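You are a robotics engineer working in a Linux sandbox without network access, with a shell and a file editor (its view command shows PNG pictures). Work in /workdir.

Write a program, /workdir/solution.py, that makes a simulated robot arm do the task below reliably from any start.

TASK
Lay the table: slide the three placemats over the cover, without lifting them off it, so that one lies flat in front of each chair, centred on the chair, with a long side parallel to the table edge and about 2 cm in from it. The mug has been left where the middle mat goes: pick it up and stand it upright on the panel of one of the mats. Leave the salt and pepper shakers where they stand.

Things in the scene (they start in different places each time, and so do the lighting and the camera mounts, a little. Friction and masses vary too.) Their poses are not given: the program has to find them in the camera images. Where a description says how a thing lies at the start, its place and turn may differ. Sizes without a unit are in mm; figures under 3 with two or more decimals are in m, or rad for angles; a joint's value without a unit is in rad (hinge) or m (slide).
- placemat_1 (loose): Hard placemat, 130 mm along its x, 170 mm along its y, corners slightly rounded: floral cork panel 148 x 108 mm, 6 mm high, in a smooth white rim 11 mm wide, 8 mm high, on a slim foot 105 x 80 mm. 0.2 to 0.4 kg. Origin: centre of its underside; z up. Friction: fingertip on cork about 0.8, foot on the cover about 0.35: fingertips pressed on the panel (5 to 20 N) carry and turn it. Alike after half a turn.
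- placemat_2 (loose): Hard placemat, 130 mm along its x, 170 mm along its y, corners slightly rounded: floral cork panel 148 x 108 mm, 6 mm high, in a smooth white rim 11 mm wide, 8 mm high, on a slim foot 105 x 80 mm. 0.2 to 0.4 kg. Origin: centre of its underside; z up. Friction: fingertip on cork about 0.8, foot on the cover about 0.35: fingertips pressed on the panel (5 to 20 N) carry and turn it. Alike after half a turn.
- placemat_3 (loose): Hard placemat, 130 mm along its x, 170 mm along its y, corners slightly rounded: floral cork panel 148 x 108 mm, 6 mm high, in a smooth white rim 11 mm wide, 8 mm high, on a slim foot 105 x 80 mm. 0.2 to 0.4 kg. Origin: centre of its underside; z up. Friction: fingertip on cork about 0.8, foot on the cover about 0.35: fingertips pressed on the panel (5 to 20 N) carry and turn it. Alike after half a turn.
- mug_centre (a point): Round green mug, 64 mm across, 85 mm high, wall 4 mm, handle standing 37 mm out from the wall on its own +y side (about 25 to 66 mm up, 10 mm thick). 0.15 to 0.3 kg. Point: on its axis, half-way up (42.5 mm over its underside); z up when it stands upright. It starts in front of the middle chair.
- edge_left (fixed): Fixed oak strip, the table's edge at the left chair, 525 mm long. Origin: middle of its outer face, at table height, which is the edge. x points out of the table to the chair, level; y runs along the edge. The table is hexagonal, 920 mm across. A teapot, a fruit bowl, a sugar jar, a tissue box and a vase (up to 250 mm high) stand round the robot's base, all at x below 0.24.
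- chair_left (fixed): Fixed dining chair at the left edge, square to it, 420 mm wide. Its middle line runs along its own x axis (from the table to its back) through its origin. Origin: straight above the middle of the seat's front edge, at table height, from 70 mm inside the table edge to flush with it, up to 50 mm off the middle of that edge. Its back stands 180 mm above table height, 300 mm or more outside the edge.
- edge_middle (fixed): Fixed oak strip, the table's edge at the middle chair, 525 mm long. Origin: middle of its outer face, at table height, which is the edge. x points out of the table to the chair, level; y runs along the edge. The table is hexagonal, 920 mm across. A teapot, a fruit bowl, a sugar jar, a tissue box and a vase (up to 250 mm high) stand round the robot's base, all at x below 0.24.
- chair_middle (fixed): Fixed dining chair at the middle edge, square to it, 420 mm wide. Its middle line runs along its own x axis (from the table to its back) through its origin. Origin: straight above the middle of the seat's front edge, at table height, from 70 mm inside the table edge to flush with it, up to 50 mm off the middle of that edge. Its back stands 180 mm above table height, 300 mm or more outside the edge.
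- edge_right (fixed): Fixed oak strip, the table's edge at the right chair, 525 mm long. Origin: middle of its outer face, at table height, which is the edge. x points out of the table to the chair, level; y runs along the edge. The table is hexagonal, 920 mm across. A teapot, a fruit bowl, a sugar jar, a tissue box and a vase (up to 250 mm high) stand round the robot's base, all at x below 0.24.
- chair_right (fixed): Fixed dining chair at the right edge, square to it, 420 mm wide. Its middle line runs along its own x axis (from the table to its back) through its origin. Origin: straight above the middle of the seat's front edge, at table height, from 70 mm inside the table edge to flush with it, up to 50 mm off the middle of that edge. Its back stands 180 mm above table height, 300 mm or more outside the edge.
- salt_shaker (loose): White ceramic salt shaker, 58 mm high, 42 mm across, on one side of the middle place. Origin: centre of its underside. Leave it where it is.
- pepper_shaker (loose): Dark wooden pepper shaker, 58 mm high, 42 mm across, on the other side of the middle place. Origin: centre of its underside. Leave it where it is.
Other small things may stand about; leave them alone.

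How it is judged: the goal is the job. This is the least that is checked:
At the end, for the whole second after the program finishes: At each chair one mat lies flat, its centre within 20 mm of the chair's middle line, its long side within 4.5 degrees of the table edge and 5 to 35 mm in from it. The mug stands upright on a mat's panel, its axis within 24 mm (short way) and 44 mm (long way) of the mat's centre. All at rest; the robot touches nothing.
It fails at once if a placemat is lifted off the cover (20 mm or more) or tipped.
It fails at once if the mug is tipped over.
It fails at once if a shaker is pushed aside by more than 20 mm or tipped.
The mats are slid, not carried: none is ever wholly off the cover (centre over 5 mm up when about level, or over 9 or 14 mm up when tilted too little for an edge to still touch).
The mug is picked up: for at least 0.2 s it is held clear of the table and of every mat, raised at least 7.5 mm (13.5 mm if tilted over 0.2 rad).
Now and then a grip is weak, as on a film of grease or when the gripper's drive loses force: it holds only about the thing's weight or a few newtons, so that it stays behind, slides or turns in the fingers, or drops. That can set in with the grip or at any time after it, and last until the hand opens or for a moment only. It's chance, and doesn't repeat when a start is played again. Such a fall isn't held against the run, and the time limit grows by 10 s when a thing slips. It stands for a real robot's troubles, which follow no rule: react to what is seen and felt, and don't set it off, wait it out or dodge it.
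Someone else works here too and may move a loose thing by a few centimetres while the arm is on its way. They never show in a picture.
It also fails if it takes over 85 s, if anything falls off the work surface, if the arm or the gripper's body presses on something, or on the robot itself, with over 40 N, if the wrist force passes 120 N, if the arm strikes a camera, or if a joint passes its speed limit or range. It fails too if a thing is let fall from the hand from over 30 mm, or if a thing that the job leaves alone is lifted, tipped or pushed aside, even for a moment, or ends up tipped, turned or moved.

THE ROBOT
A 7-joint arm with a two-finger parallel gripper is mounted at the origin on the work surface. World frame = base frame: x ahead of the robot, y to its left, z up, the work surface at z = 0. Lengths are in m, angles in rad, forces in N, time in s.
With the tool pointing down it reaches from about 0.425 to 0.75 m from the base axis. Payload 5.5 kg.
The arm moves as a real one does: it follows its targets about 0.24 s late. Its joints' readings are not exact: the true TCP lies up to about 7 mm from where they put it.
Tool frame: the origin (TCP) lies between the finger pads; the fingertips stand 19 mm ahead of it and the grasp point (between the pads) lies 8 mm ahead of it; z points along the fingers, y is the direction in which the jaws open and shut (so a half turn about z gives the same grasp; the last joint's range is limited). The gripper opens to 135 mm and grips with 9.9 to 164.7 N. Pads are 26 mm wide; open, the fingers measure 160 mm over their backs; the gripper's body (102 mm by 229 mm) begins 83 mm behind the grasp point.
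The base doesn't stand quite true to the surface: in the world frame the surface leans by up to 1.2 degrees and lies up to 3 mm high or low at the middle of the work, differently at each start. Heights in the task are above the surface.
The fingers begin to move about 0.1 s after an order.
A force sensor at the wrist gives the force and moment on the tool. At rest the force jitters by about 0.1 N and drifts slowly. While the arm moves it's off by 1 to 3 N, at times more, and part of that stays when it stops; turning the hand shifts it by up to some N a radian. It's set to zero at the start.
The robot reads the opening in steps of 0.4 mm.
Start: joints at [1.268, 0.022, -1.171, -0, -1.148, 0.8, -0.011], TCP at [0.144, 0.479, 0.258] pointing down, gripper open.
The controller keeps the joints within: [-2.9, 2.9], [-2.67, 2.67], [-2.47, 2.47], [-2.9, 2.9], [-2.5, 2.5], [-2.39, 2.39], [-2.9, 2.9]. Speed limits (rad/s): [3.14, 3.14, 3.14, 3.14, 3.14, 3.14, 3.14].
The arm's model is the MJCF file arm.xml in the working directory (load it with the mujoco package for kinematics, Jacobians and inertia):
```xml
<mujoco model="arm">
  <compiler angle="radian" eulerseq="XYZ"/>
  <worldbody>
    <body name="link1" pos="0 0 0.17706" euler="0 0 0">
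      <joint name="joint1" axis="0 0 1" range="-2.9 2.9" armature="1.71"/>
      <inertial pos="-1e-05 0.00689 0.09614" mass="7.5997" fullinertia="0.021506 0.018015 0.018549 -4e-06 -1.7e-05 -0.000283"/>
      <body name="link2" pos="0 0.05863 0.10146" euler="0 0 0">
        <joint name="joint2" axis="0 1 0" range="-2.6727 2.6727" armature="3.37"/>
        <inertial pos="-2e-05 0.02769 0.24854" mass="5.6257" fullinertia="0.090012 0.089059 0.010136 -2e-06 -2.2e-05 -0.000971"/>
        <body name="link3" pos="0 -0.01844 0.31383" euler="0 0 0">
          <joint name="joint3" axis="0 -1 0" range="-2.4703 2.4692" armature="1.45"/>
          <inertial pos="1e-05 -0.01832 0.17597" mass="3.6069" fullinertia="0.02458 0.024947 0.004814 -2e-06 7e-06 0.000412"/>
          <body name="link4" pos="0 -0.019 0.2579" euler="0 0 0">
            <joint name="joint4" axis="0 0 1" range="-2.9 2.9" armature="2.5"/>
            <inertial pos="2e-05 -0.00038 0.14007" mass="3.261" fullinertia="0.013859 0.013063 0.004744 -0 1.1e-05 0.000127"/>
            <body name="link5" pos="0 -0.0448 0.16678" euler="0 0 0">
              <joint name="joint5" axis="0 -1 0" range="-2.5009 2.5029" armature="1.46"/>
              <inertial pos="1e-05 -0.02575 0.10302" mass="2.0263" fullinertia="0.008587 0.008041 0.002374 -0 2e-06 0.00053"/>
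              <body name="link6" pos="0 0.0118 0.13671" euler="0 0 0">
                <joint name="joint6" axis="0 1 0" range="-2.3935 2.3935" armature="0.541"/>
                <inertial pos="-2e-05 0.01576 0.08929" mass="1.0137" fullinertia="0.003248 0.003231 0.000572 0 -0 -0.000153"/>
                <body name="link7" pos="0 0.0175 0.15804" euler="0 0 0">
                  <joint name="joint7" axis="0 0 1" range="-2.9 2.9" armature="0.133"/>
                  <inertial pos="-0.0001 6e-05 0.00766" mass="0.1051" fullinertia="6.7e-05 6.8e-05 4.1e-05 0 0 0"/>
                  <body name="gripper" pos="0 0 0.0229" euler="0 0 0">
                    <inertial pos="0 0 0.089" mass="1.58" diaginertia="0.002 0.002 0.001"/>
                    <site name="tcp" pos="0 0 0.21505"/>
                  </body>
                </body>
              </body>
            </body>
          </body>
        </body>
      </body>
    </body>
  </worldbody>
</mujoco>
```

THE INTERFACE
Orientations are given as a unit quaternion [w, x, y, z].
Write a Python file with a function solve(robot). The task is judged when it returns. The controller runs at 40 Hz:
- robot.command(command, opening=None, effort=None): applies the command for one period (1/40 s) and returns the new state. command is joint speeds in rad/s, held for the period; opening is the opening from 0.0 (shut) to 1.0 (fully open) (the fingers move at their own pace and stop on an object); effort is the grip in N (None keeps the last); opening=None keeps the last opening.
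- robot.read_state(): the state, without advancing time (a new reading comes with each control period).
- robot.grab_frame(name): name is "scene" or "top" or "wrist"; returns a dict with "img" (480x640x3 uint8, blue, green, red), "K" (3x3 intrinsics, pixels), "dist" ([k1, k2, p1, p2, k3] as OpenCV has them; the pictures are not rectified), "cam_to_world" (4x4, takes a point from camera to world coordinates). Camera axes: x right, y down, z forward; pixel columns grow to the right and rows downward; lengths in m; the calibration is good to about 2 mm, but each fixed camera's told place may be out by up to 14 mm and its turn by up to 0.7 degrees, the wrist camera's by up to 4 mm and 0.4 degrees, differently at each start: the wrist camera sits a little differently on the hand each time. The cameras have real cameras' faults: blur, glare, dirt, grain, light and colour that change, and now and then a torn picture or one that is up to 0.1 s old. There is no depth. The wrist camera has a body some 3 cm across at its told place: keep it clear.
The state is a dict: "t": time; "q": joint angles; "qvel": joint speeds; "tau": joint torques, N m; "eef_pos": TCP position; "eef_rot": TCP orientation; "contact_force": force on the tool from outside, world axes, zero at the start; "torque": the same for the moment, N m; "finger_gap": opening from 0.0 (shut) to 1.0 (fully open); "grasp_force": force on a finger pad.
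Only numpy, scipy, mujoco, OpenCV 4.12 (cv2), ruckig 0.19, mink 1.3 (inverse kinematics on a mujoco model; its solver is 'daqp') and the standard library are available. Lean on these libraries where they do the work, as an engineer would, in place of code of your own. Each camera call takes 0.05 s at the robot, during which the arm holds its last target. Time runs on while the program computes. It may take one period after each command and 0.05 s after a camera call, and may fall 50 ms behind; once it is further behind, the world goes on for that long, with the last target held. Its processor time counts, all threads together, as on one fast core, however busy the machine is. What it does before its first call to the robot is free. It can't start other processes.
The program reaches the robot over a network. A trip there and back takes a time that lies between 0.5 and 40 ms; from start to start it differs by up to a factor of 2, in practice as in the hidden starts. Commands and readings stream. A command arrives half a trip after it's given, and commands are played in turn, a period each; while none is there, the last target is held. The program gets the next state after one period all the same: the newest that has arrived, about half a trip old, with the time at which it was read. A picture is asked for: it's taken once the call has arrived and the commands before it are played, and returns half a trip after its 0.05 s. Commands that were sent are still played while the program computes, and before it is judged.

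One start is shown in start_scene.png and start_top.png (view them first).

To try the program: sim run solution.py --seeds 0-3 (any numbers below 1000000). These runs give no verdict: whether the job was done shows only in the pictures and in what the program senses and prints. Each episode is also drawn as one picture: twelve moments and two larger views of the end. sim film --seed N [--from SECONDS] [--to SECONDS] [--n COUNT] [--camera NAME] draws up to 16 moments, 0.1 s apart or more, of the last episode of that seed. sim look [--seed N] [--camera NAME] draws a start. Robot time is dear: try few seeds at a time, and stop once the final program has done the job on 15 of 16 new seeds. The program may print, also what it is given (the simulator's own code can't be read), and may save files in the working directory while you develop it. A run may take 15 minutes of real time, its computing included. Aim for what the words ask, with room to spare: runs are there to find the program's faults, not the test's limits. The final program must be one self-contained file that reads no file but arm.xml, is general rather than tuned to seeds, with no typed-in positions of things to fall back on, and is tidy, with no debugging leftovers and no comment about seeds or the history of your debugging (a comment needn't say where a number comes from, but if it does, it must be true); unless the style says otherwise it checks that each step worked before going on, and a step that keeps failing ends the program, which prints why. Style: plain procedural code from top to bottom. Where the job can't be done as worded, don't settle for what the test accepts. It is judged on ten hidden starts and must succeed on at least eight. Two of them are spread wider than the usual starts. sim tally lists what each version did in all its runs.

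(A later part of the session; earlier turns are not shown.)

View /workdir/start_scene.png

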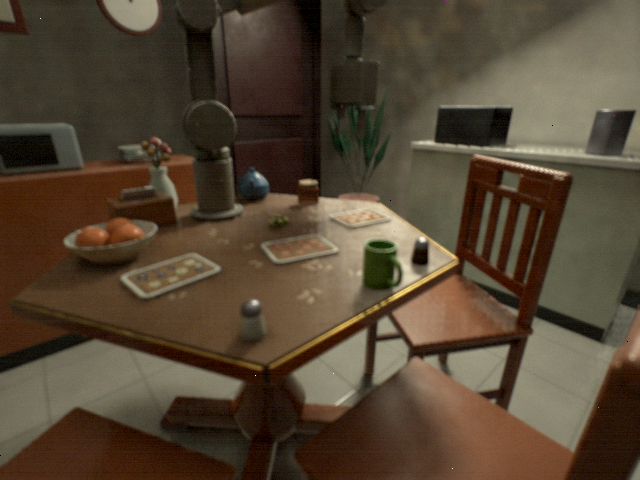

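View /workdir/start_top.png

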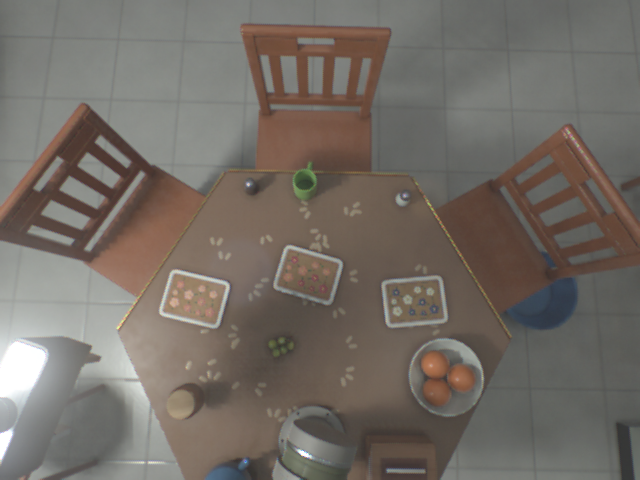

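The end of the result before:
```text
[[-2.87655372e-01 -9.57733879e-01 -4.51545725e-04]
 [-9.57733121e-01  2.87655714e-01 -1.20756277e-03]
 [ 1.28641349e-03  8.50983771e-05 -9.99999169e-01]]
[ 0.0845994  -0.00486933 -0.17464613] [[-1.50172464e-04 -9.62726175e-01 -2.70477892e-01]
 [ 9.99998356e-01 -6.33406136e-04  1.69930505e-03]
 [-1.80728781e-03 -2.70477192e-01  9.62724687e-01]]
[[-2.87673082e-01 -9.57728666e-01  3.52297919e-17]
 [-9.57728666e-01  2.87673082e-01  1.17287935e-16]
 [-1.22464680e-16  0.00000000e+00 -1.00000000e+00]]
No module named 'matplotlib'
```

```bash
cd /workdir; sim run dev/x.py --seeds 1; cat > dev/plot.py <<'E'
import numpy as np,cv2
def plot(t,panels,fn,W=1600,H=200):
    im=np.full((H*len(panels),W,3),255,np.uint8); C=[(0,0,220),(0,150,0),(220,0,0),(0,0,0),(200,0,200),(0,160,200),(128,128,128)]
    X=70+(t-t[0])/(t[-1]-t[0])*(W-80)
    for k,(n,Y) in enumerate(panels):
        Y=np.atleast_2d(Y.T).T; lo,hi=Y.min(),Y.max()+1e-9
        for v in np.linspace(lo,hi,5):
            y=int(k*H+H-15-(v-lo)/(hi-lo)*(H-30)); cv2.line(im,(70,y),(W,y),(225,)*3); cv2.putText(im,f'{v:.3g}',(2,y),0,.4,(0,0,0))
        for s in np.arange(np.ceil(t[0]),t[-1],max(1,int((t[-1]-t[0])/30))):
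            x=int(70+(s-t[0])/(t[-1]-t[0])*(W-80)); cv2.line(im,(x,k*H),(x,k*H+H),(225,)*3); cv2.putText(im,f'{s:.0f}',(x,k*H+H-2),0,.4,(0,0,0))
        for j in range(Y.shape[1]): cv2.polylines(im,[np.c_[X,k*H+H-15-(Y[:,j]-lo)/(hi-lo)*(H-30)].astype(np.int32)],False,C[j],1,cv2.LINE_AA)
        cv2.putText(im,n,(80,k*H+14),0,.5,(0,0,0))
    cv2.imwrite(fn,im)
E
cat > dev/a1.py <<'E'
import pickle,sys,numpy as np,cv2
sys.path.insert(0,'dev'); from plot import plot
D=pickle.load(open('dev/e1.pkl','rb')); L=D['log']
plot(L[:,0],[('pos',L[:,[1,2,3,6,7,8]]),('q-qc',L[:,17:24]-L[:,24:31]),('z',np.clip(L[:,[3,8]],0,.04)),('F',L[:,9:12]),('M',L[:,12:15]),('roll',L[:,5]),('qc',L[:,24:31])],'dev/p.png')
I=[D[k]['img'].astype(np.uint8) for k in ('high','high_top','edge','hover','press','after')]
cv2.imwrite('dev/m.png',np.vstack([np.hstack(I[:3]),np.hstack(I[3:])]))
E
python dev/a1.py
```

View /workdir/dev/m.png

View /workdir/dev/p.png

```text
seed 1: ran (21.28 s, 0.09 s of it while the program computed)
  peaks (forces smoothed over 0.04 s; joint_speed as a share of its limit): {'wrist_N': 40.87, 'joint_speed': 0.54}
  printed:
    [0.14370287 0.47854604 0.25696098 1.27903995 0.        ] [[-2.87634819e-01 -9.57740158e-01  3.52251060e-17]
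     [-9.57740158e-01  2.87634819e-01  1.17289342e-16]
     [-1.22464680e-16  0.00000000e+00 -1.00000000e+00]] [[-2.87634567e-01 -9.57740122e-01 -4.63059881e-04]
     [-9.57739319e-01  2.87634927e-01 -1.24351502e-03]
     [ 1.32415642e-03  8.58127510e-05 -9.99999120e-01]]
    [ 0.341184   -0.26357136 -0.3291896 ] (array([ 0.34566956, -0.28550071, -0.32286581]), np.float64(0.9935451493310861), np.float64(0.9464285714285714), np.float32(1.7620698)) [ 0.34622454 -0.28578953  0.00594001]
    [ 3.86224540e-01 -3.25789530e-01  1.57404362e-01 -1.32286581e+00
     -2.16840434e-19] [(array([ 0.37281648, -0.30596199, -0.92554802]), np.float64(0.9929671124715682), np.float64(1.0), np.float32(1.9825786))]
seed 1 drawn, picture: /workdir/pics/film_17_1.png
1 run
```

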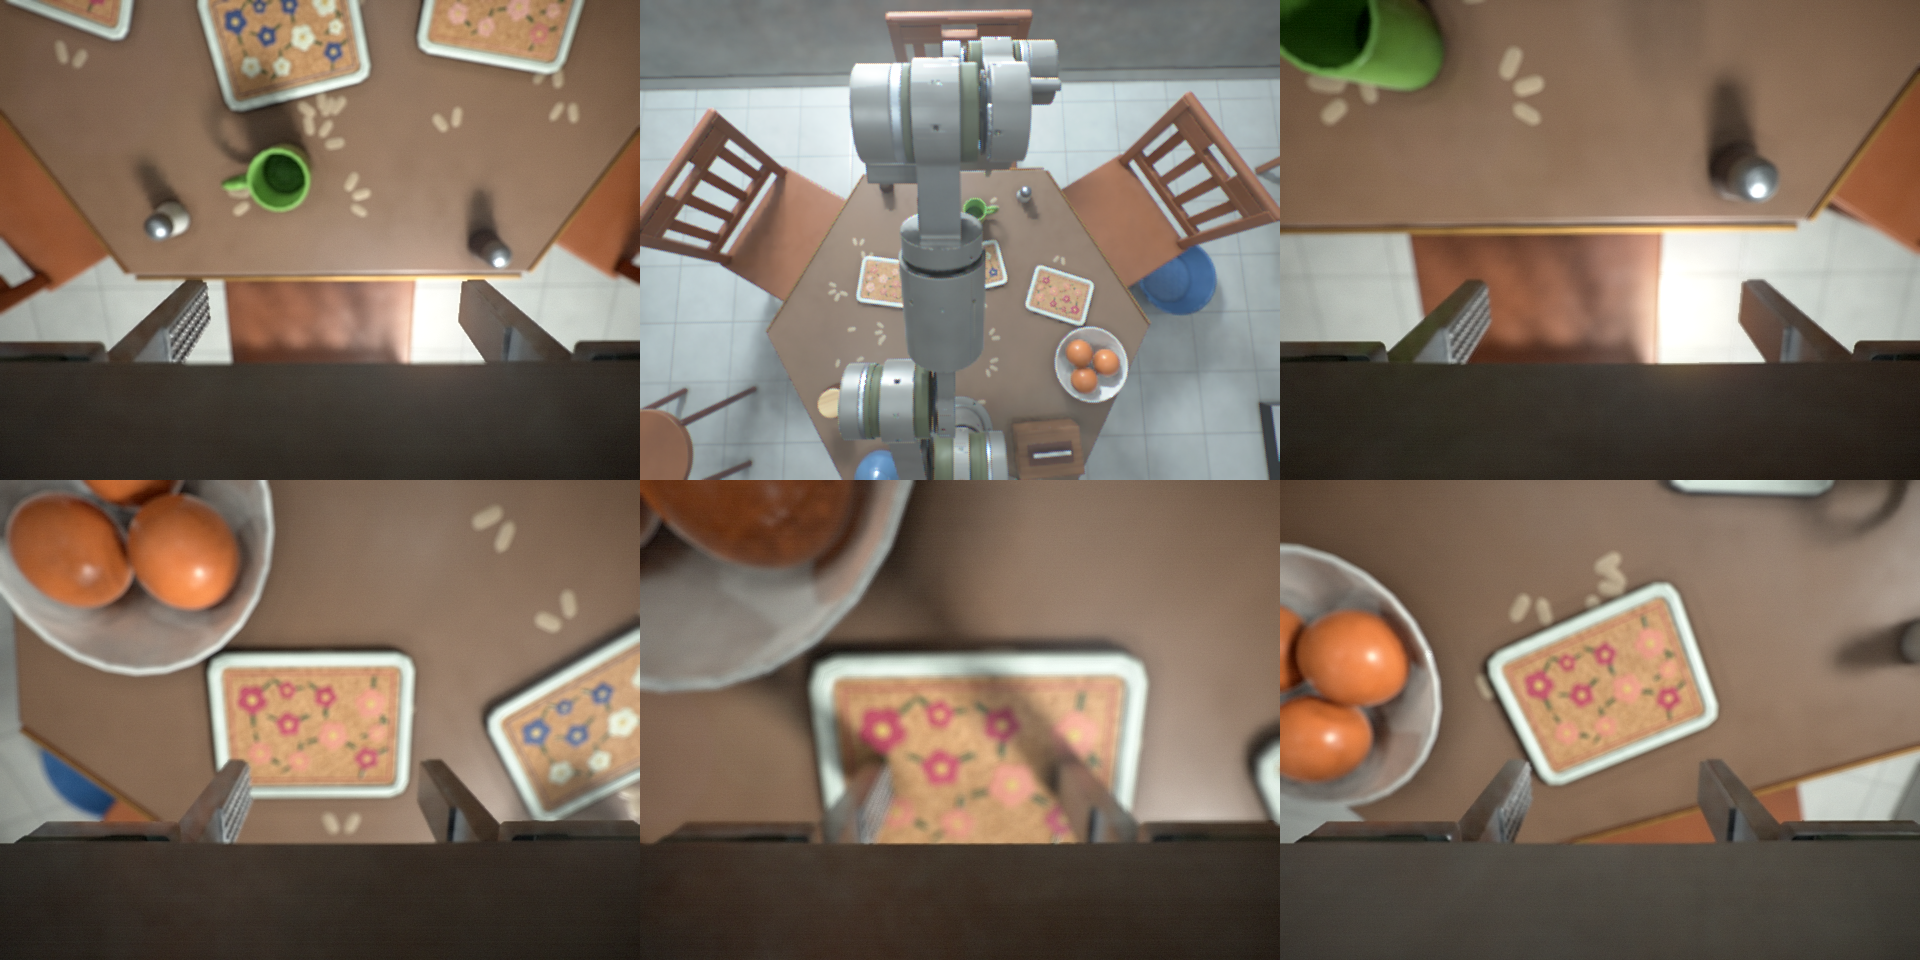

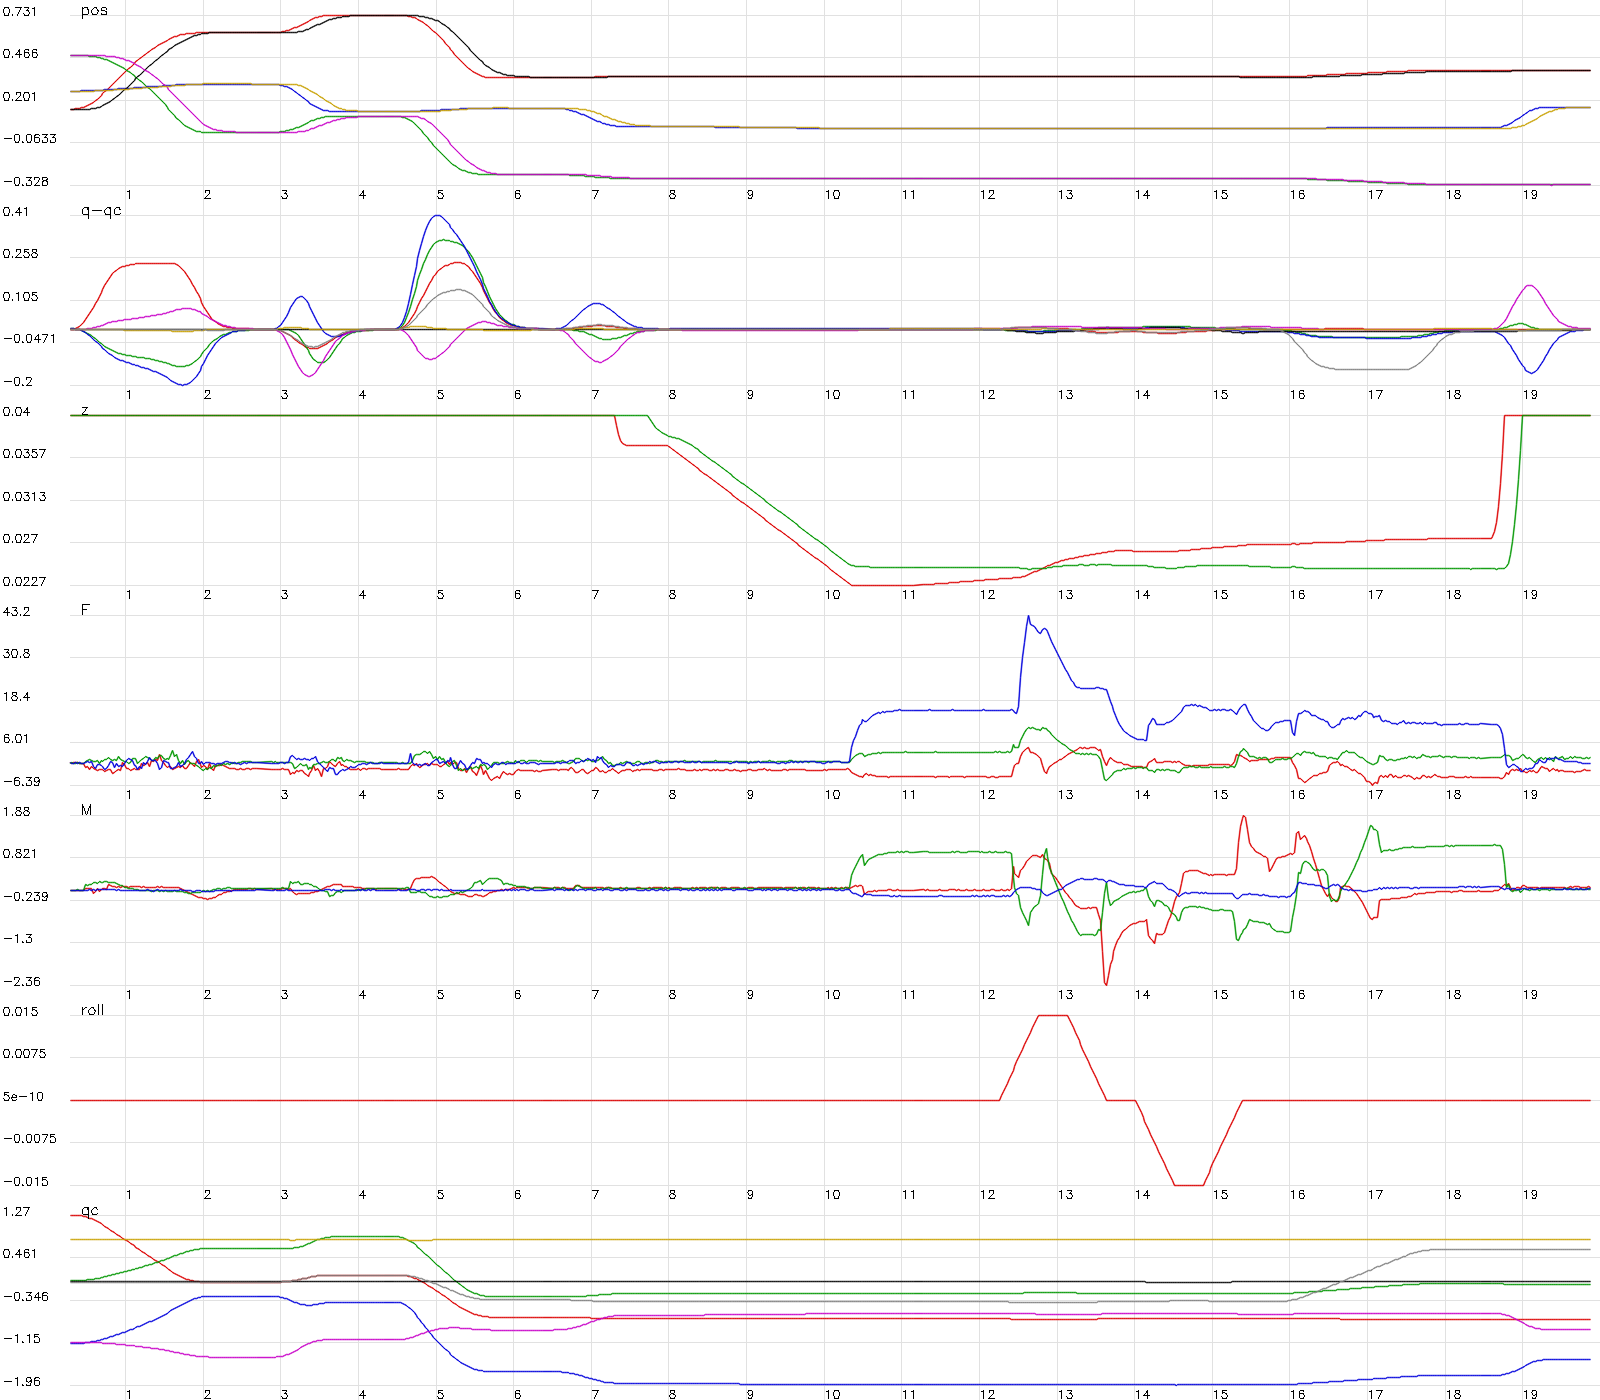

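```bash
cd /workdir; cat > dev/a2.py <<'E'
import pickle,sys
sys.path.insert(0,'dev'); from plot import plot
exec(open('dev/x.py').read())
D=pickle.load(open('dev/e1.pkl','rb')); L=D['log']; 
b=L[(L[:,0]>9)&(L[:,0]<10.1)].mean(0)
L=L[(L[:,0]>9.8)&(L[:,0]<18.7)]
R=Rotation.from_quat(L[:,31:35],scalar_first=True)
F=R.inv().apply(L[:,9:12]-b[9:12]); M=R.inv().apply(L[:,12:15]-b[12:15])
e=(R*Rotation.from_euler('X',np.pi)).as_euler('ZXY')
Mt=M+np.cross([0,0,-.234],F)
plot(L[:,0],[('poserr mm',1000*(L[:,6:9]-L[:,1:4])),('q-qc',np.clip(L[:,17:24]-L[:,24:31],-.02,.02)),('z',L[:,[3,8]]*1000),('Ftool',F),('Mtool',M),('Mtip',Mt),('roll',np.c_[L[:,5],e[:,1:]])],'dev/p.png')
P=grid((0.62,-0.0),(0.78,0.36),0.0004); a=sample(D['edge'],P,0).transpose(1,0,2)[::-1,::-1]
P=grid((0.52,-0.36),(0.78,0.36),0.0004); b=sample(D['high'],P,0).transpose(1,0,2)[::-1,::-1]
cv2.imwrite('dev/m.png',np.vstack([np.hstack([a,a*0]),b]).astype(np.uint8))
print(fit_table(D['high'],[.26,0,0],(20,10,5)), find_table(D['top']))
P=grid((0.70,0.05),(0.745,0.15),0.001); print(np.c_[P[0,:,0]*1000,sample(D['edge'],P,0).mean(0)].round())
E
python dev/a2.py
```

View /workdir/dev/m.png

View /workdir/dev/p.png

```text
(array([ 0.25804387, -0.00824977,  0.00628195]), np.float64(1.0056341016433863), array([16, 40, 15])) (array([0.24809824, 0.02014207, 0.00131564]), np.float64(1.0133356606733899), array([35, 36, 38]))
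[[700. 110. 132. 161.]
 [701. 110. 132. 162.]
 [702. 111. 133. 162.]
 [703. 111. 133. 162.]
 [704. 112. 134. 163.]
 [705. 112. 134. 163.]
 [706. 113. 134. 163.]
 [707. 113. 134. 163.]
 [708. 117. 138. 166.]
 [709. 134. 153. 180.]
 [710. 147. 165. 190.]
 [711. 149. 167. 190.]
 [712. 155. 171. 193.]
 [713. 150. 165. 185.]
 [714. 127. 140. 160.]
 [715. 100. 115. 137.]
 [716.  84. 109. 136.]
 [717.  85. 126. 160.]
 [718.  90. 148. 189.]
 [719. 114. 183. 227.]
 [720. 125. 198. 239.]
 [721. 129. 197. 238.]
 [722. 125. 183. 225.]
 [723. 117. 162. 205.]
 [724. 111. 143. 184.]
 [725. 103. 125. 165.]
 [726. 104. 122. 161.]
 [727. 106. 123. 161.]
 [728. 107. 124. 163.]
 [729. 108. 125. 164.]
 [730. 109. 126. 165.]
 [731. 110. 127. 166.]
 [732. 111. 128. 167.]
 [733. 111. 129. 168.]
 [734. 112. 130. 169.]
 [735. 113. 131. 170.]
 [736. 114. 131. 171.]
 [737. 114. 132. 172.]
 [738. 115. 132. 172.]
 [739. 115. 132. 172.]
 [740. 115. 133. 172.]
 [741. 116. 133. 173.]
 [742. 116. 133. 173.]
 [743. 116. 134. 173.]
 [744. 117. 134. 173.]
 [745. 117. 135. 174.]]
```

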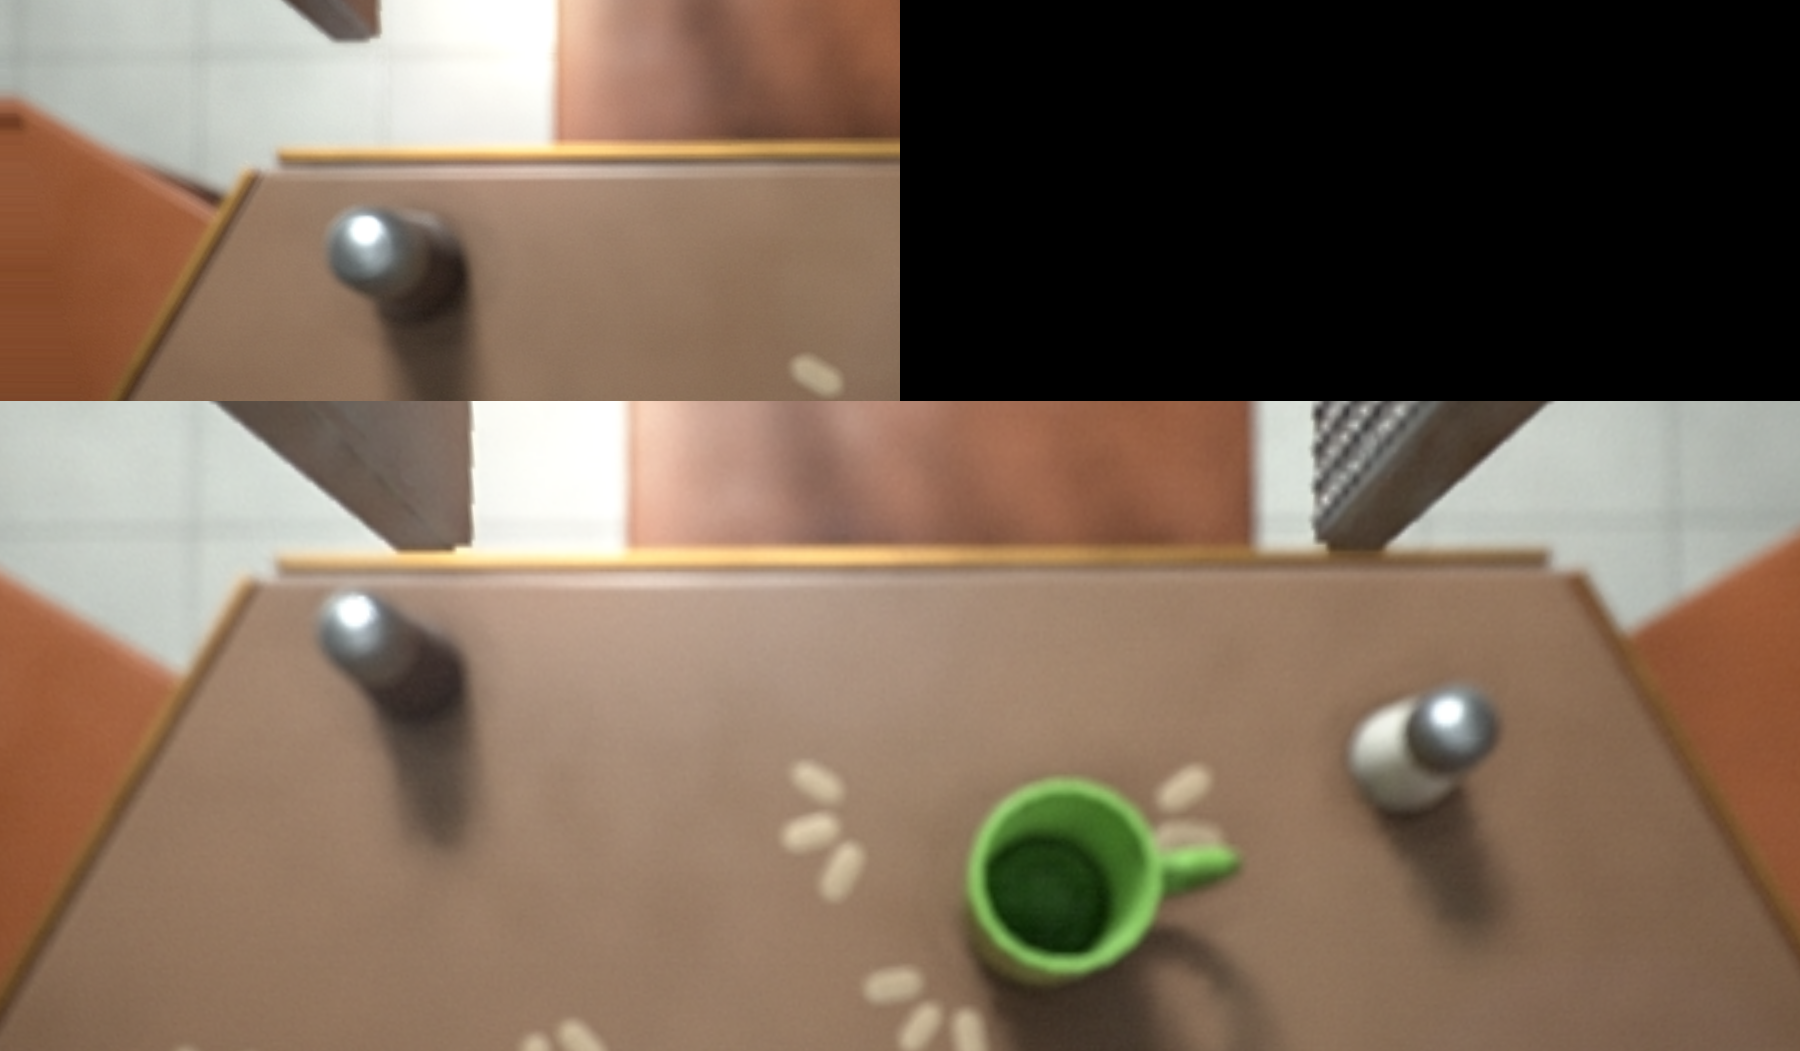

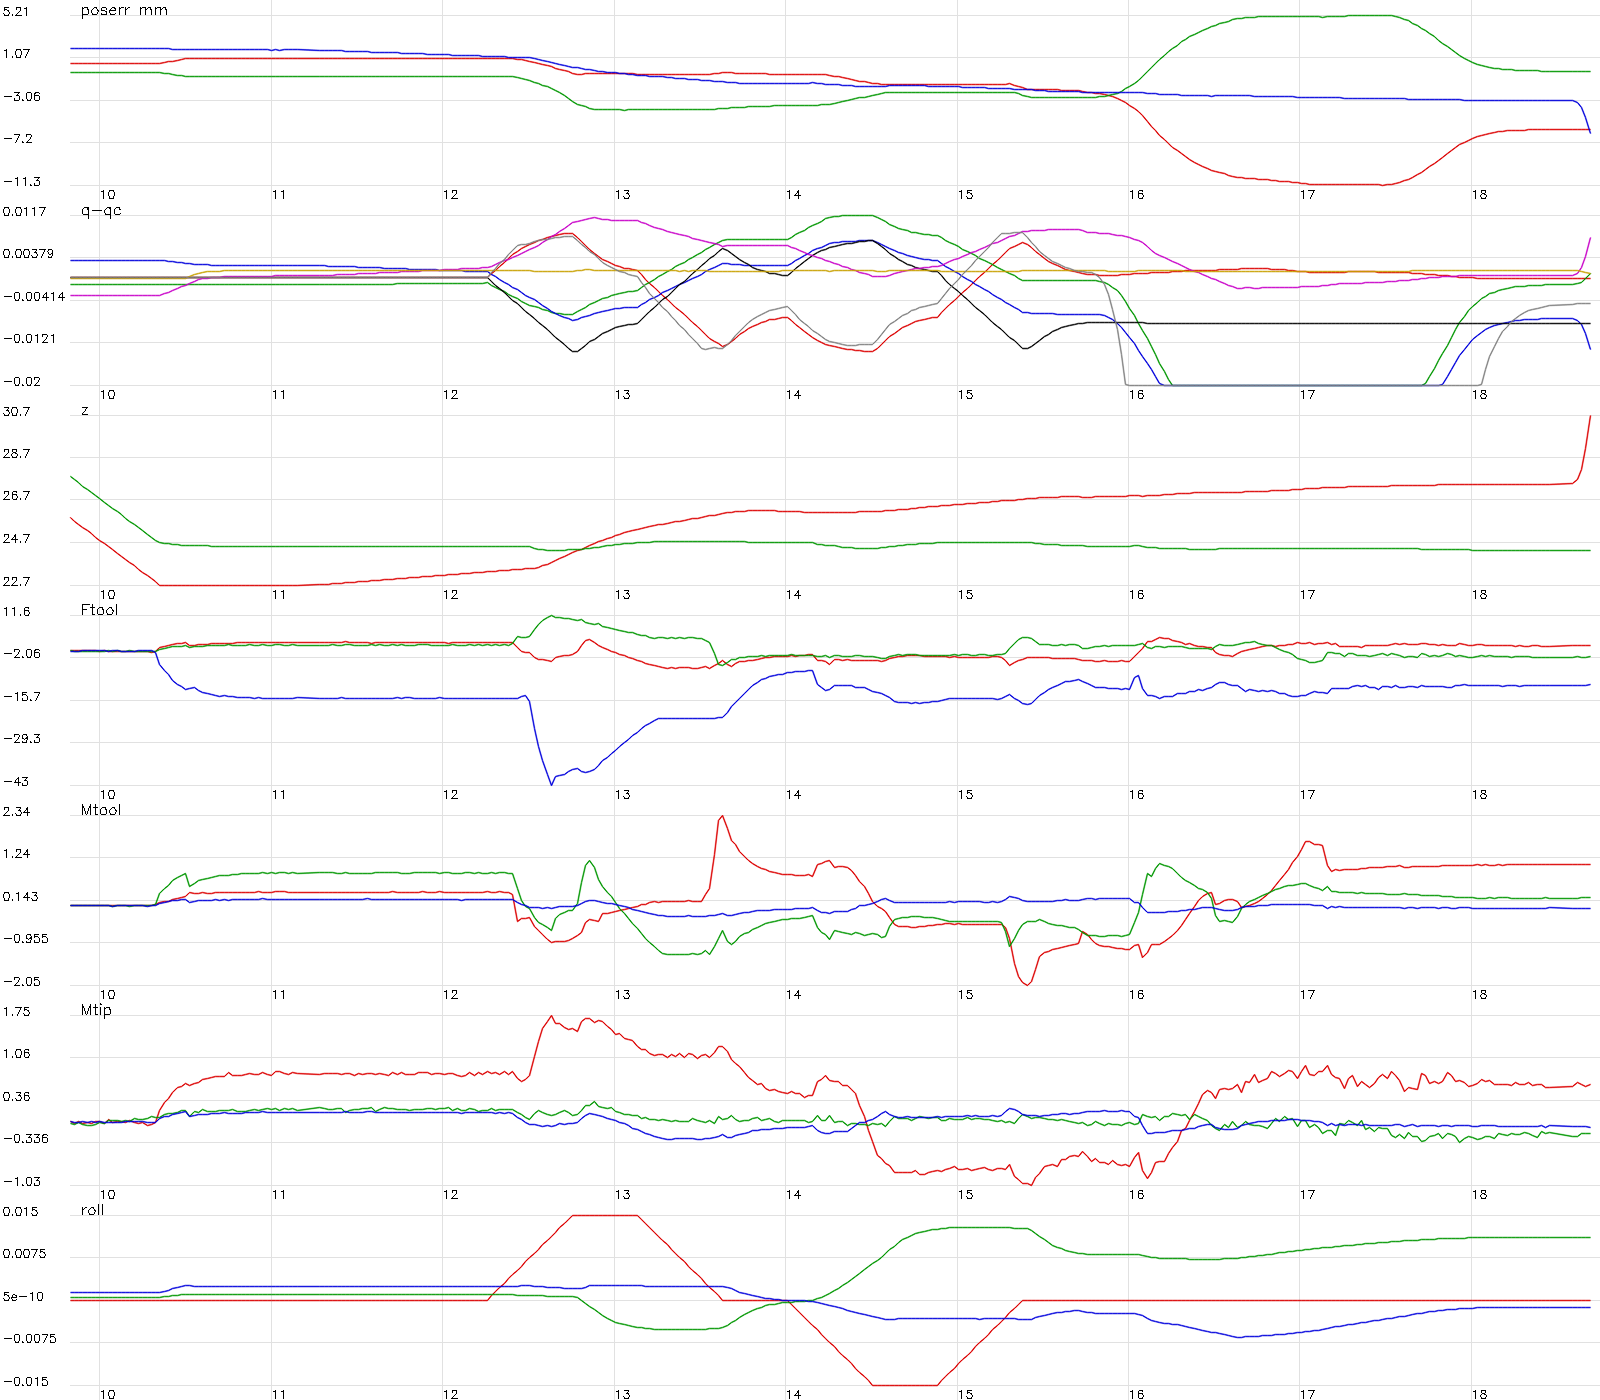

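```bash
cd /workdir; cat > dev/a3.py <<'E'
import pickle,numpy as np
np.set_printoptions(precision=1,suppress=True,linewidth=200)
L=pickle.load(open('dev/e1.pkl','rb'))['log']
for t in [.4,2.4,2.8,4.4,6.4,7.9,9,10.2,10.4,10.6,11,11.5,12,12.2,12.3,12.4,12.5,12.6,12.7,12.8,13,13.2,13.5,14,14.5,14.8,15.3,15.8,18,18.3,18.5,19.3,19.5,19.7,20]:
    r=L[np.argmin(abs(L[:,0]-t))]; print(round(r[0],3),1000*(r[17:24]-r[24:31]),1000*(r[6:9]-r[1:4]),r[9:12],(1000*r[24:31]-1000*L[380,24:31]))
print(np.unique(np.diff(L[:,0]).round(3),return_counts=True))
E
python dev/a3.py
```

```text
0.408 [11.1 -1.5 -2.1  0.1 -1.  -0.3 -0.1] [-5.7  0.6 -0.4] [0.  0.  0.1] [1959.2  243.1  785.3   -0.  -541.9    0.3  368.5]
2.408 [ 3.7 -7.4 -7.4  0.1  5.6  0.  -1. ] [0.9 2.3 1.9] [-1.5 -0.   0.1] [ 693.6  853.4 1677.6   -0.  -824.2    0.1  370.7]
2.875 [ 0.3 -0.7  0.4  0.1  0.5  0.  -0.1] [0.3 0.2 0.7] [-1.7  0.4 -0.1] [ 693.6  853.4 1677.5    0.  -824.1    0.   370.7]
4.467 [-0.1 -0.6  0.7  0.1  0.   0.   0. ] [ 0.3 -0.   0.8] [-1.8  0.1 -0.2] [ 831.1 1072.2 1564.7   -0.  -492.4    0.   508.3]
6.367 [ 0.9  0.6  1.5  0.1  1.  -0.4  0.7] [ 1.2 -0.4  0.6] [-2.3  0.4 -0.2] [  31.8  -63.1  247.    -0.  -310.     0.1   38.1]
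7.9 [ 0.1 -1.7  1.2  0.1 -0.9 -0.2  0.1] [ 0.6 -0.4  1.3] [-1.9  0.4  0.2] [  0.   -6.7  25.8  -0.  -32.5   0.1   0. ]
9.0 [-0.  -1.2  3.3  0.1 -3.2 -0.1  0. ] [ 0.5 -0.4  1.9] [-2.1  0.4  0.2] [  0.   -3.8  13.7  -0.  -17.4  -0.    0. ]
10.2 [-0.  -1.3  3.3  0.1 -3.2 -0.1  0. ] [ 0.5 -0.4  1.9] [-1.8  0.3  0.4] [-0.   0.1 -0.3  0.   0.4  0.  -0. ]
10.4 [-0.  -1.3  3.1  0.1 -2.7 -0.1  0. ] [ 0.6 -0.5  1.9] [-3.2  2.1  7.7] [ 0.   0.6 -2.  -0.   2.7  0.1  0. ]
10.6 [-0.  -1.3  2.4  0.1 -0.2  1.   0.1] [ 0.9 -0.8  1.8] [-3.4  2.6 13.4] [ 0.   0.6 -2.  -0.   2.7  0.1  0. ]
11.0 [-0.  -1.3  2.3  0.   0.3  1.4  0.1] [ 0.9 -0.8  1.8] [-4.   3.  15.3] [ 0.   0.6 -2.  -0.   2.7  0.1  0. ]
11.508 [-0.  -1.2  2.   0.   0.7  1.4  0.1] [ 0.9 -0.8  1.7] [-3.9  3.1 15.3] [ 0.   0.5 -1.7 -0.   2.3  0.1  0. ]
12.008 [-0.  -1.   1.4  0.1  1.5  1.4  0.1] [ 1.  -0.8  1.3] [-4.   3.  15.4] [ 0.   0.3 -1.2 -0.   1.5  0.1  0. ]
12.208 [-0.  -1.   1.2  0.   1.8  1.4  0.1] [ 1.  -0.8  1.2] [-4.1  3.3 15.4] [ 0.   0.2 -0.9 -0.   1.2  0.1  0. ]
12.308 [ 1.5 -1.8  0.2 -1.4  2.5  1.4  1.8] [ 0.9 -0.8  1.2] [-4.   3.2 15.3] [-1.5  1.1  0.1  1.4  0.6  0.1 -1.7]
12.408 [ 4.4 -3.5 -1.8 -4.2  3.8  1.3  5.2] [ 0.9 -0.8  1.1] [-3.8  3.5 15.5] [-4.4  2.8  2.   4.2 -0.8  0.1 -5.1]
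12.508 [ 6.2 -5.2 -3.7 -6.9  5.3  1.3  6.4] [ 0.7 -1.2  1. ] [-0.1  4.6 16.4] [-7.4  4.5  4.   7.  -2.2  0.1 -8.5]
12.608 [ 7.5 -6.2 -5.7 -9.6  7.1  1.2  7.2] [ 0.3 -1.8  0.7] [ 4.1  9.8 39.9] [-10.3   6.2   6.2   9.8  -3.8   0.2 -11.9]
12.708 [  8.2  -6.8  -7.3 -12.4   9.2   1.3   7.7] [-0.2 -2.6  0.3] [ 2.7 10.  39.9] [-13.2   7.7   8.7  12.6  -6.    0.2 -15.2]
12.808 [  6.9  -5.9  -7.5 -13.2  10.7   1.4   6.3] [-0.6 -3.6  0. ] [-0.6 10.5 38.9] [-14.7   8.5  10.3  14.   -7.5   0.1 -16.9]
13.008 [ 2.3 -3.1 -5.7 -9.3 10.7  1.3  1.5] [-0.5 -4.  -0.4] [ 0.4  6.7 32. ] [-14.7   8.1  11.6  14.   -9.1   0.1 -16.9]
13.208 [-1.  -0.8 -4.1 -6.2  9.8  1.3 -2.8] [-0.6 -4.  -0.7] [ 3.4  3.3 23.5] [-12.5   6.6  11.   11.9  -9.4   0.  -14.4]
13.508 [ -9.9   4.8   0.7   2.2   7.    1.3 -13.1] [-0.6 -4.  -1.1] [ 4.3  2.6 22. ] [-3.7  1.   6.3  3.5 -6.8 -0.  -4.2]
14.008 [-7.3  7.2  2.3  0.4  6.   1.3 -5.4] [-0.5 -3.6 -1.5] [-0.9 -1.4  7.2] [ 0.  -1.4  4.6 -0.  -5.9  0.1  0. ]
14.508 [-13.8  11.7   7.    7.1   0.3   1.3 -12.5] [-1.4 -2.6 -1.7] [ 0.3 -2.1 13.1] [ 14.8  -9.8  -4.4 -14.2  -0.1  -0.   17.1]
14.808 [-7.8  8.1  3.5  1.5  1.9  1.3 -5.4] [-1.5 -2.3 -1.7] [-0.8 -1.2 16.6] [ 14.8  -9.9  -4.  -14.2  -0.5   0.1  17.1]
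15.308 [  5.4   0.8  -5.  -11.1   7.7   1.2   8.3] [-1.5 -2.3 -2. ] [ 2.6 -0.2 14.2] [ 2.2 -2.9  4.2 -2.1 -6.2  0.1  2.5]
15.808 [ 0.5 -0.5 -6.8 -8.4  8.4  1.3  0.7] [-2.4 -2.8 -2.3] [ 1.7  0.9 11.7] [-0.  -1.7  5.9  0.  -7.5  0.1  0.2]
18.008 [ -0.   -5.3 -11.5  -8.5   0.4   1.4 -27.2] [-6.8  0.6 -3.1] [-4.2  1.8 11.2] [ -9.2 183.2 174.6  -0.    8.7   0.1 990.8]
18.308 [-0.2 -1.5 -7.8 -8.5  0.4  1.4 -6.5] [-6.  -0.2 -3.1] [-4.1  1.5 11.2] [ -9.2 183.2 174.6  -0.    8.7   0.1 990.8]
18.458 [-0.2 -1.3 -7.6 -8.5  0.4  1.4 -5.2] [-5.9 -0.3 -3.1] [-4.3  1.4 11.4] [ -9.2 183.2 174.6  -0.    8.7   0.1 990.8]
19.292 [ -0.2  -0.9 -98.8  -3.8  93.7   0.9  -2.3] [ -0.7  -2.  -41.7] [-1.6  1.7  0.1] [  -9.2  174.6  472.7   -0.  -297.7    0.5  990.8]
19.492 [ -0.2  -1.2 -24.6  -3.8  23.8   1.3  -2.3] [-0.9 -1.8 -9.8] [-2.2  1.7  1.1] [  -9.2  174.8  473.8   -0.  -298.9    0.1  990.8]
19.692 [-0.2 -1.2 -5.1 -1.2  5.2  1.4 -1.1] [-0.5 -0.5 -1.5] [-2.5  1.6  0.4] [  -9.2  174.8  473.8   -0.  -298.9    0.1  990.8]
19.867 [-0.2 -1.2 -1.1 -0.6  1.6  1.3 -0.2] [-0.3 -0.2  0.2] [-2.1  1.6 -0.2] [  -9.2  174.8  473.8   -0.  -298.9    0.1  990.8]
(array([0. , 0.1, 0.1, 0.2]), array([754,   3,   1,   1]))
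```

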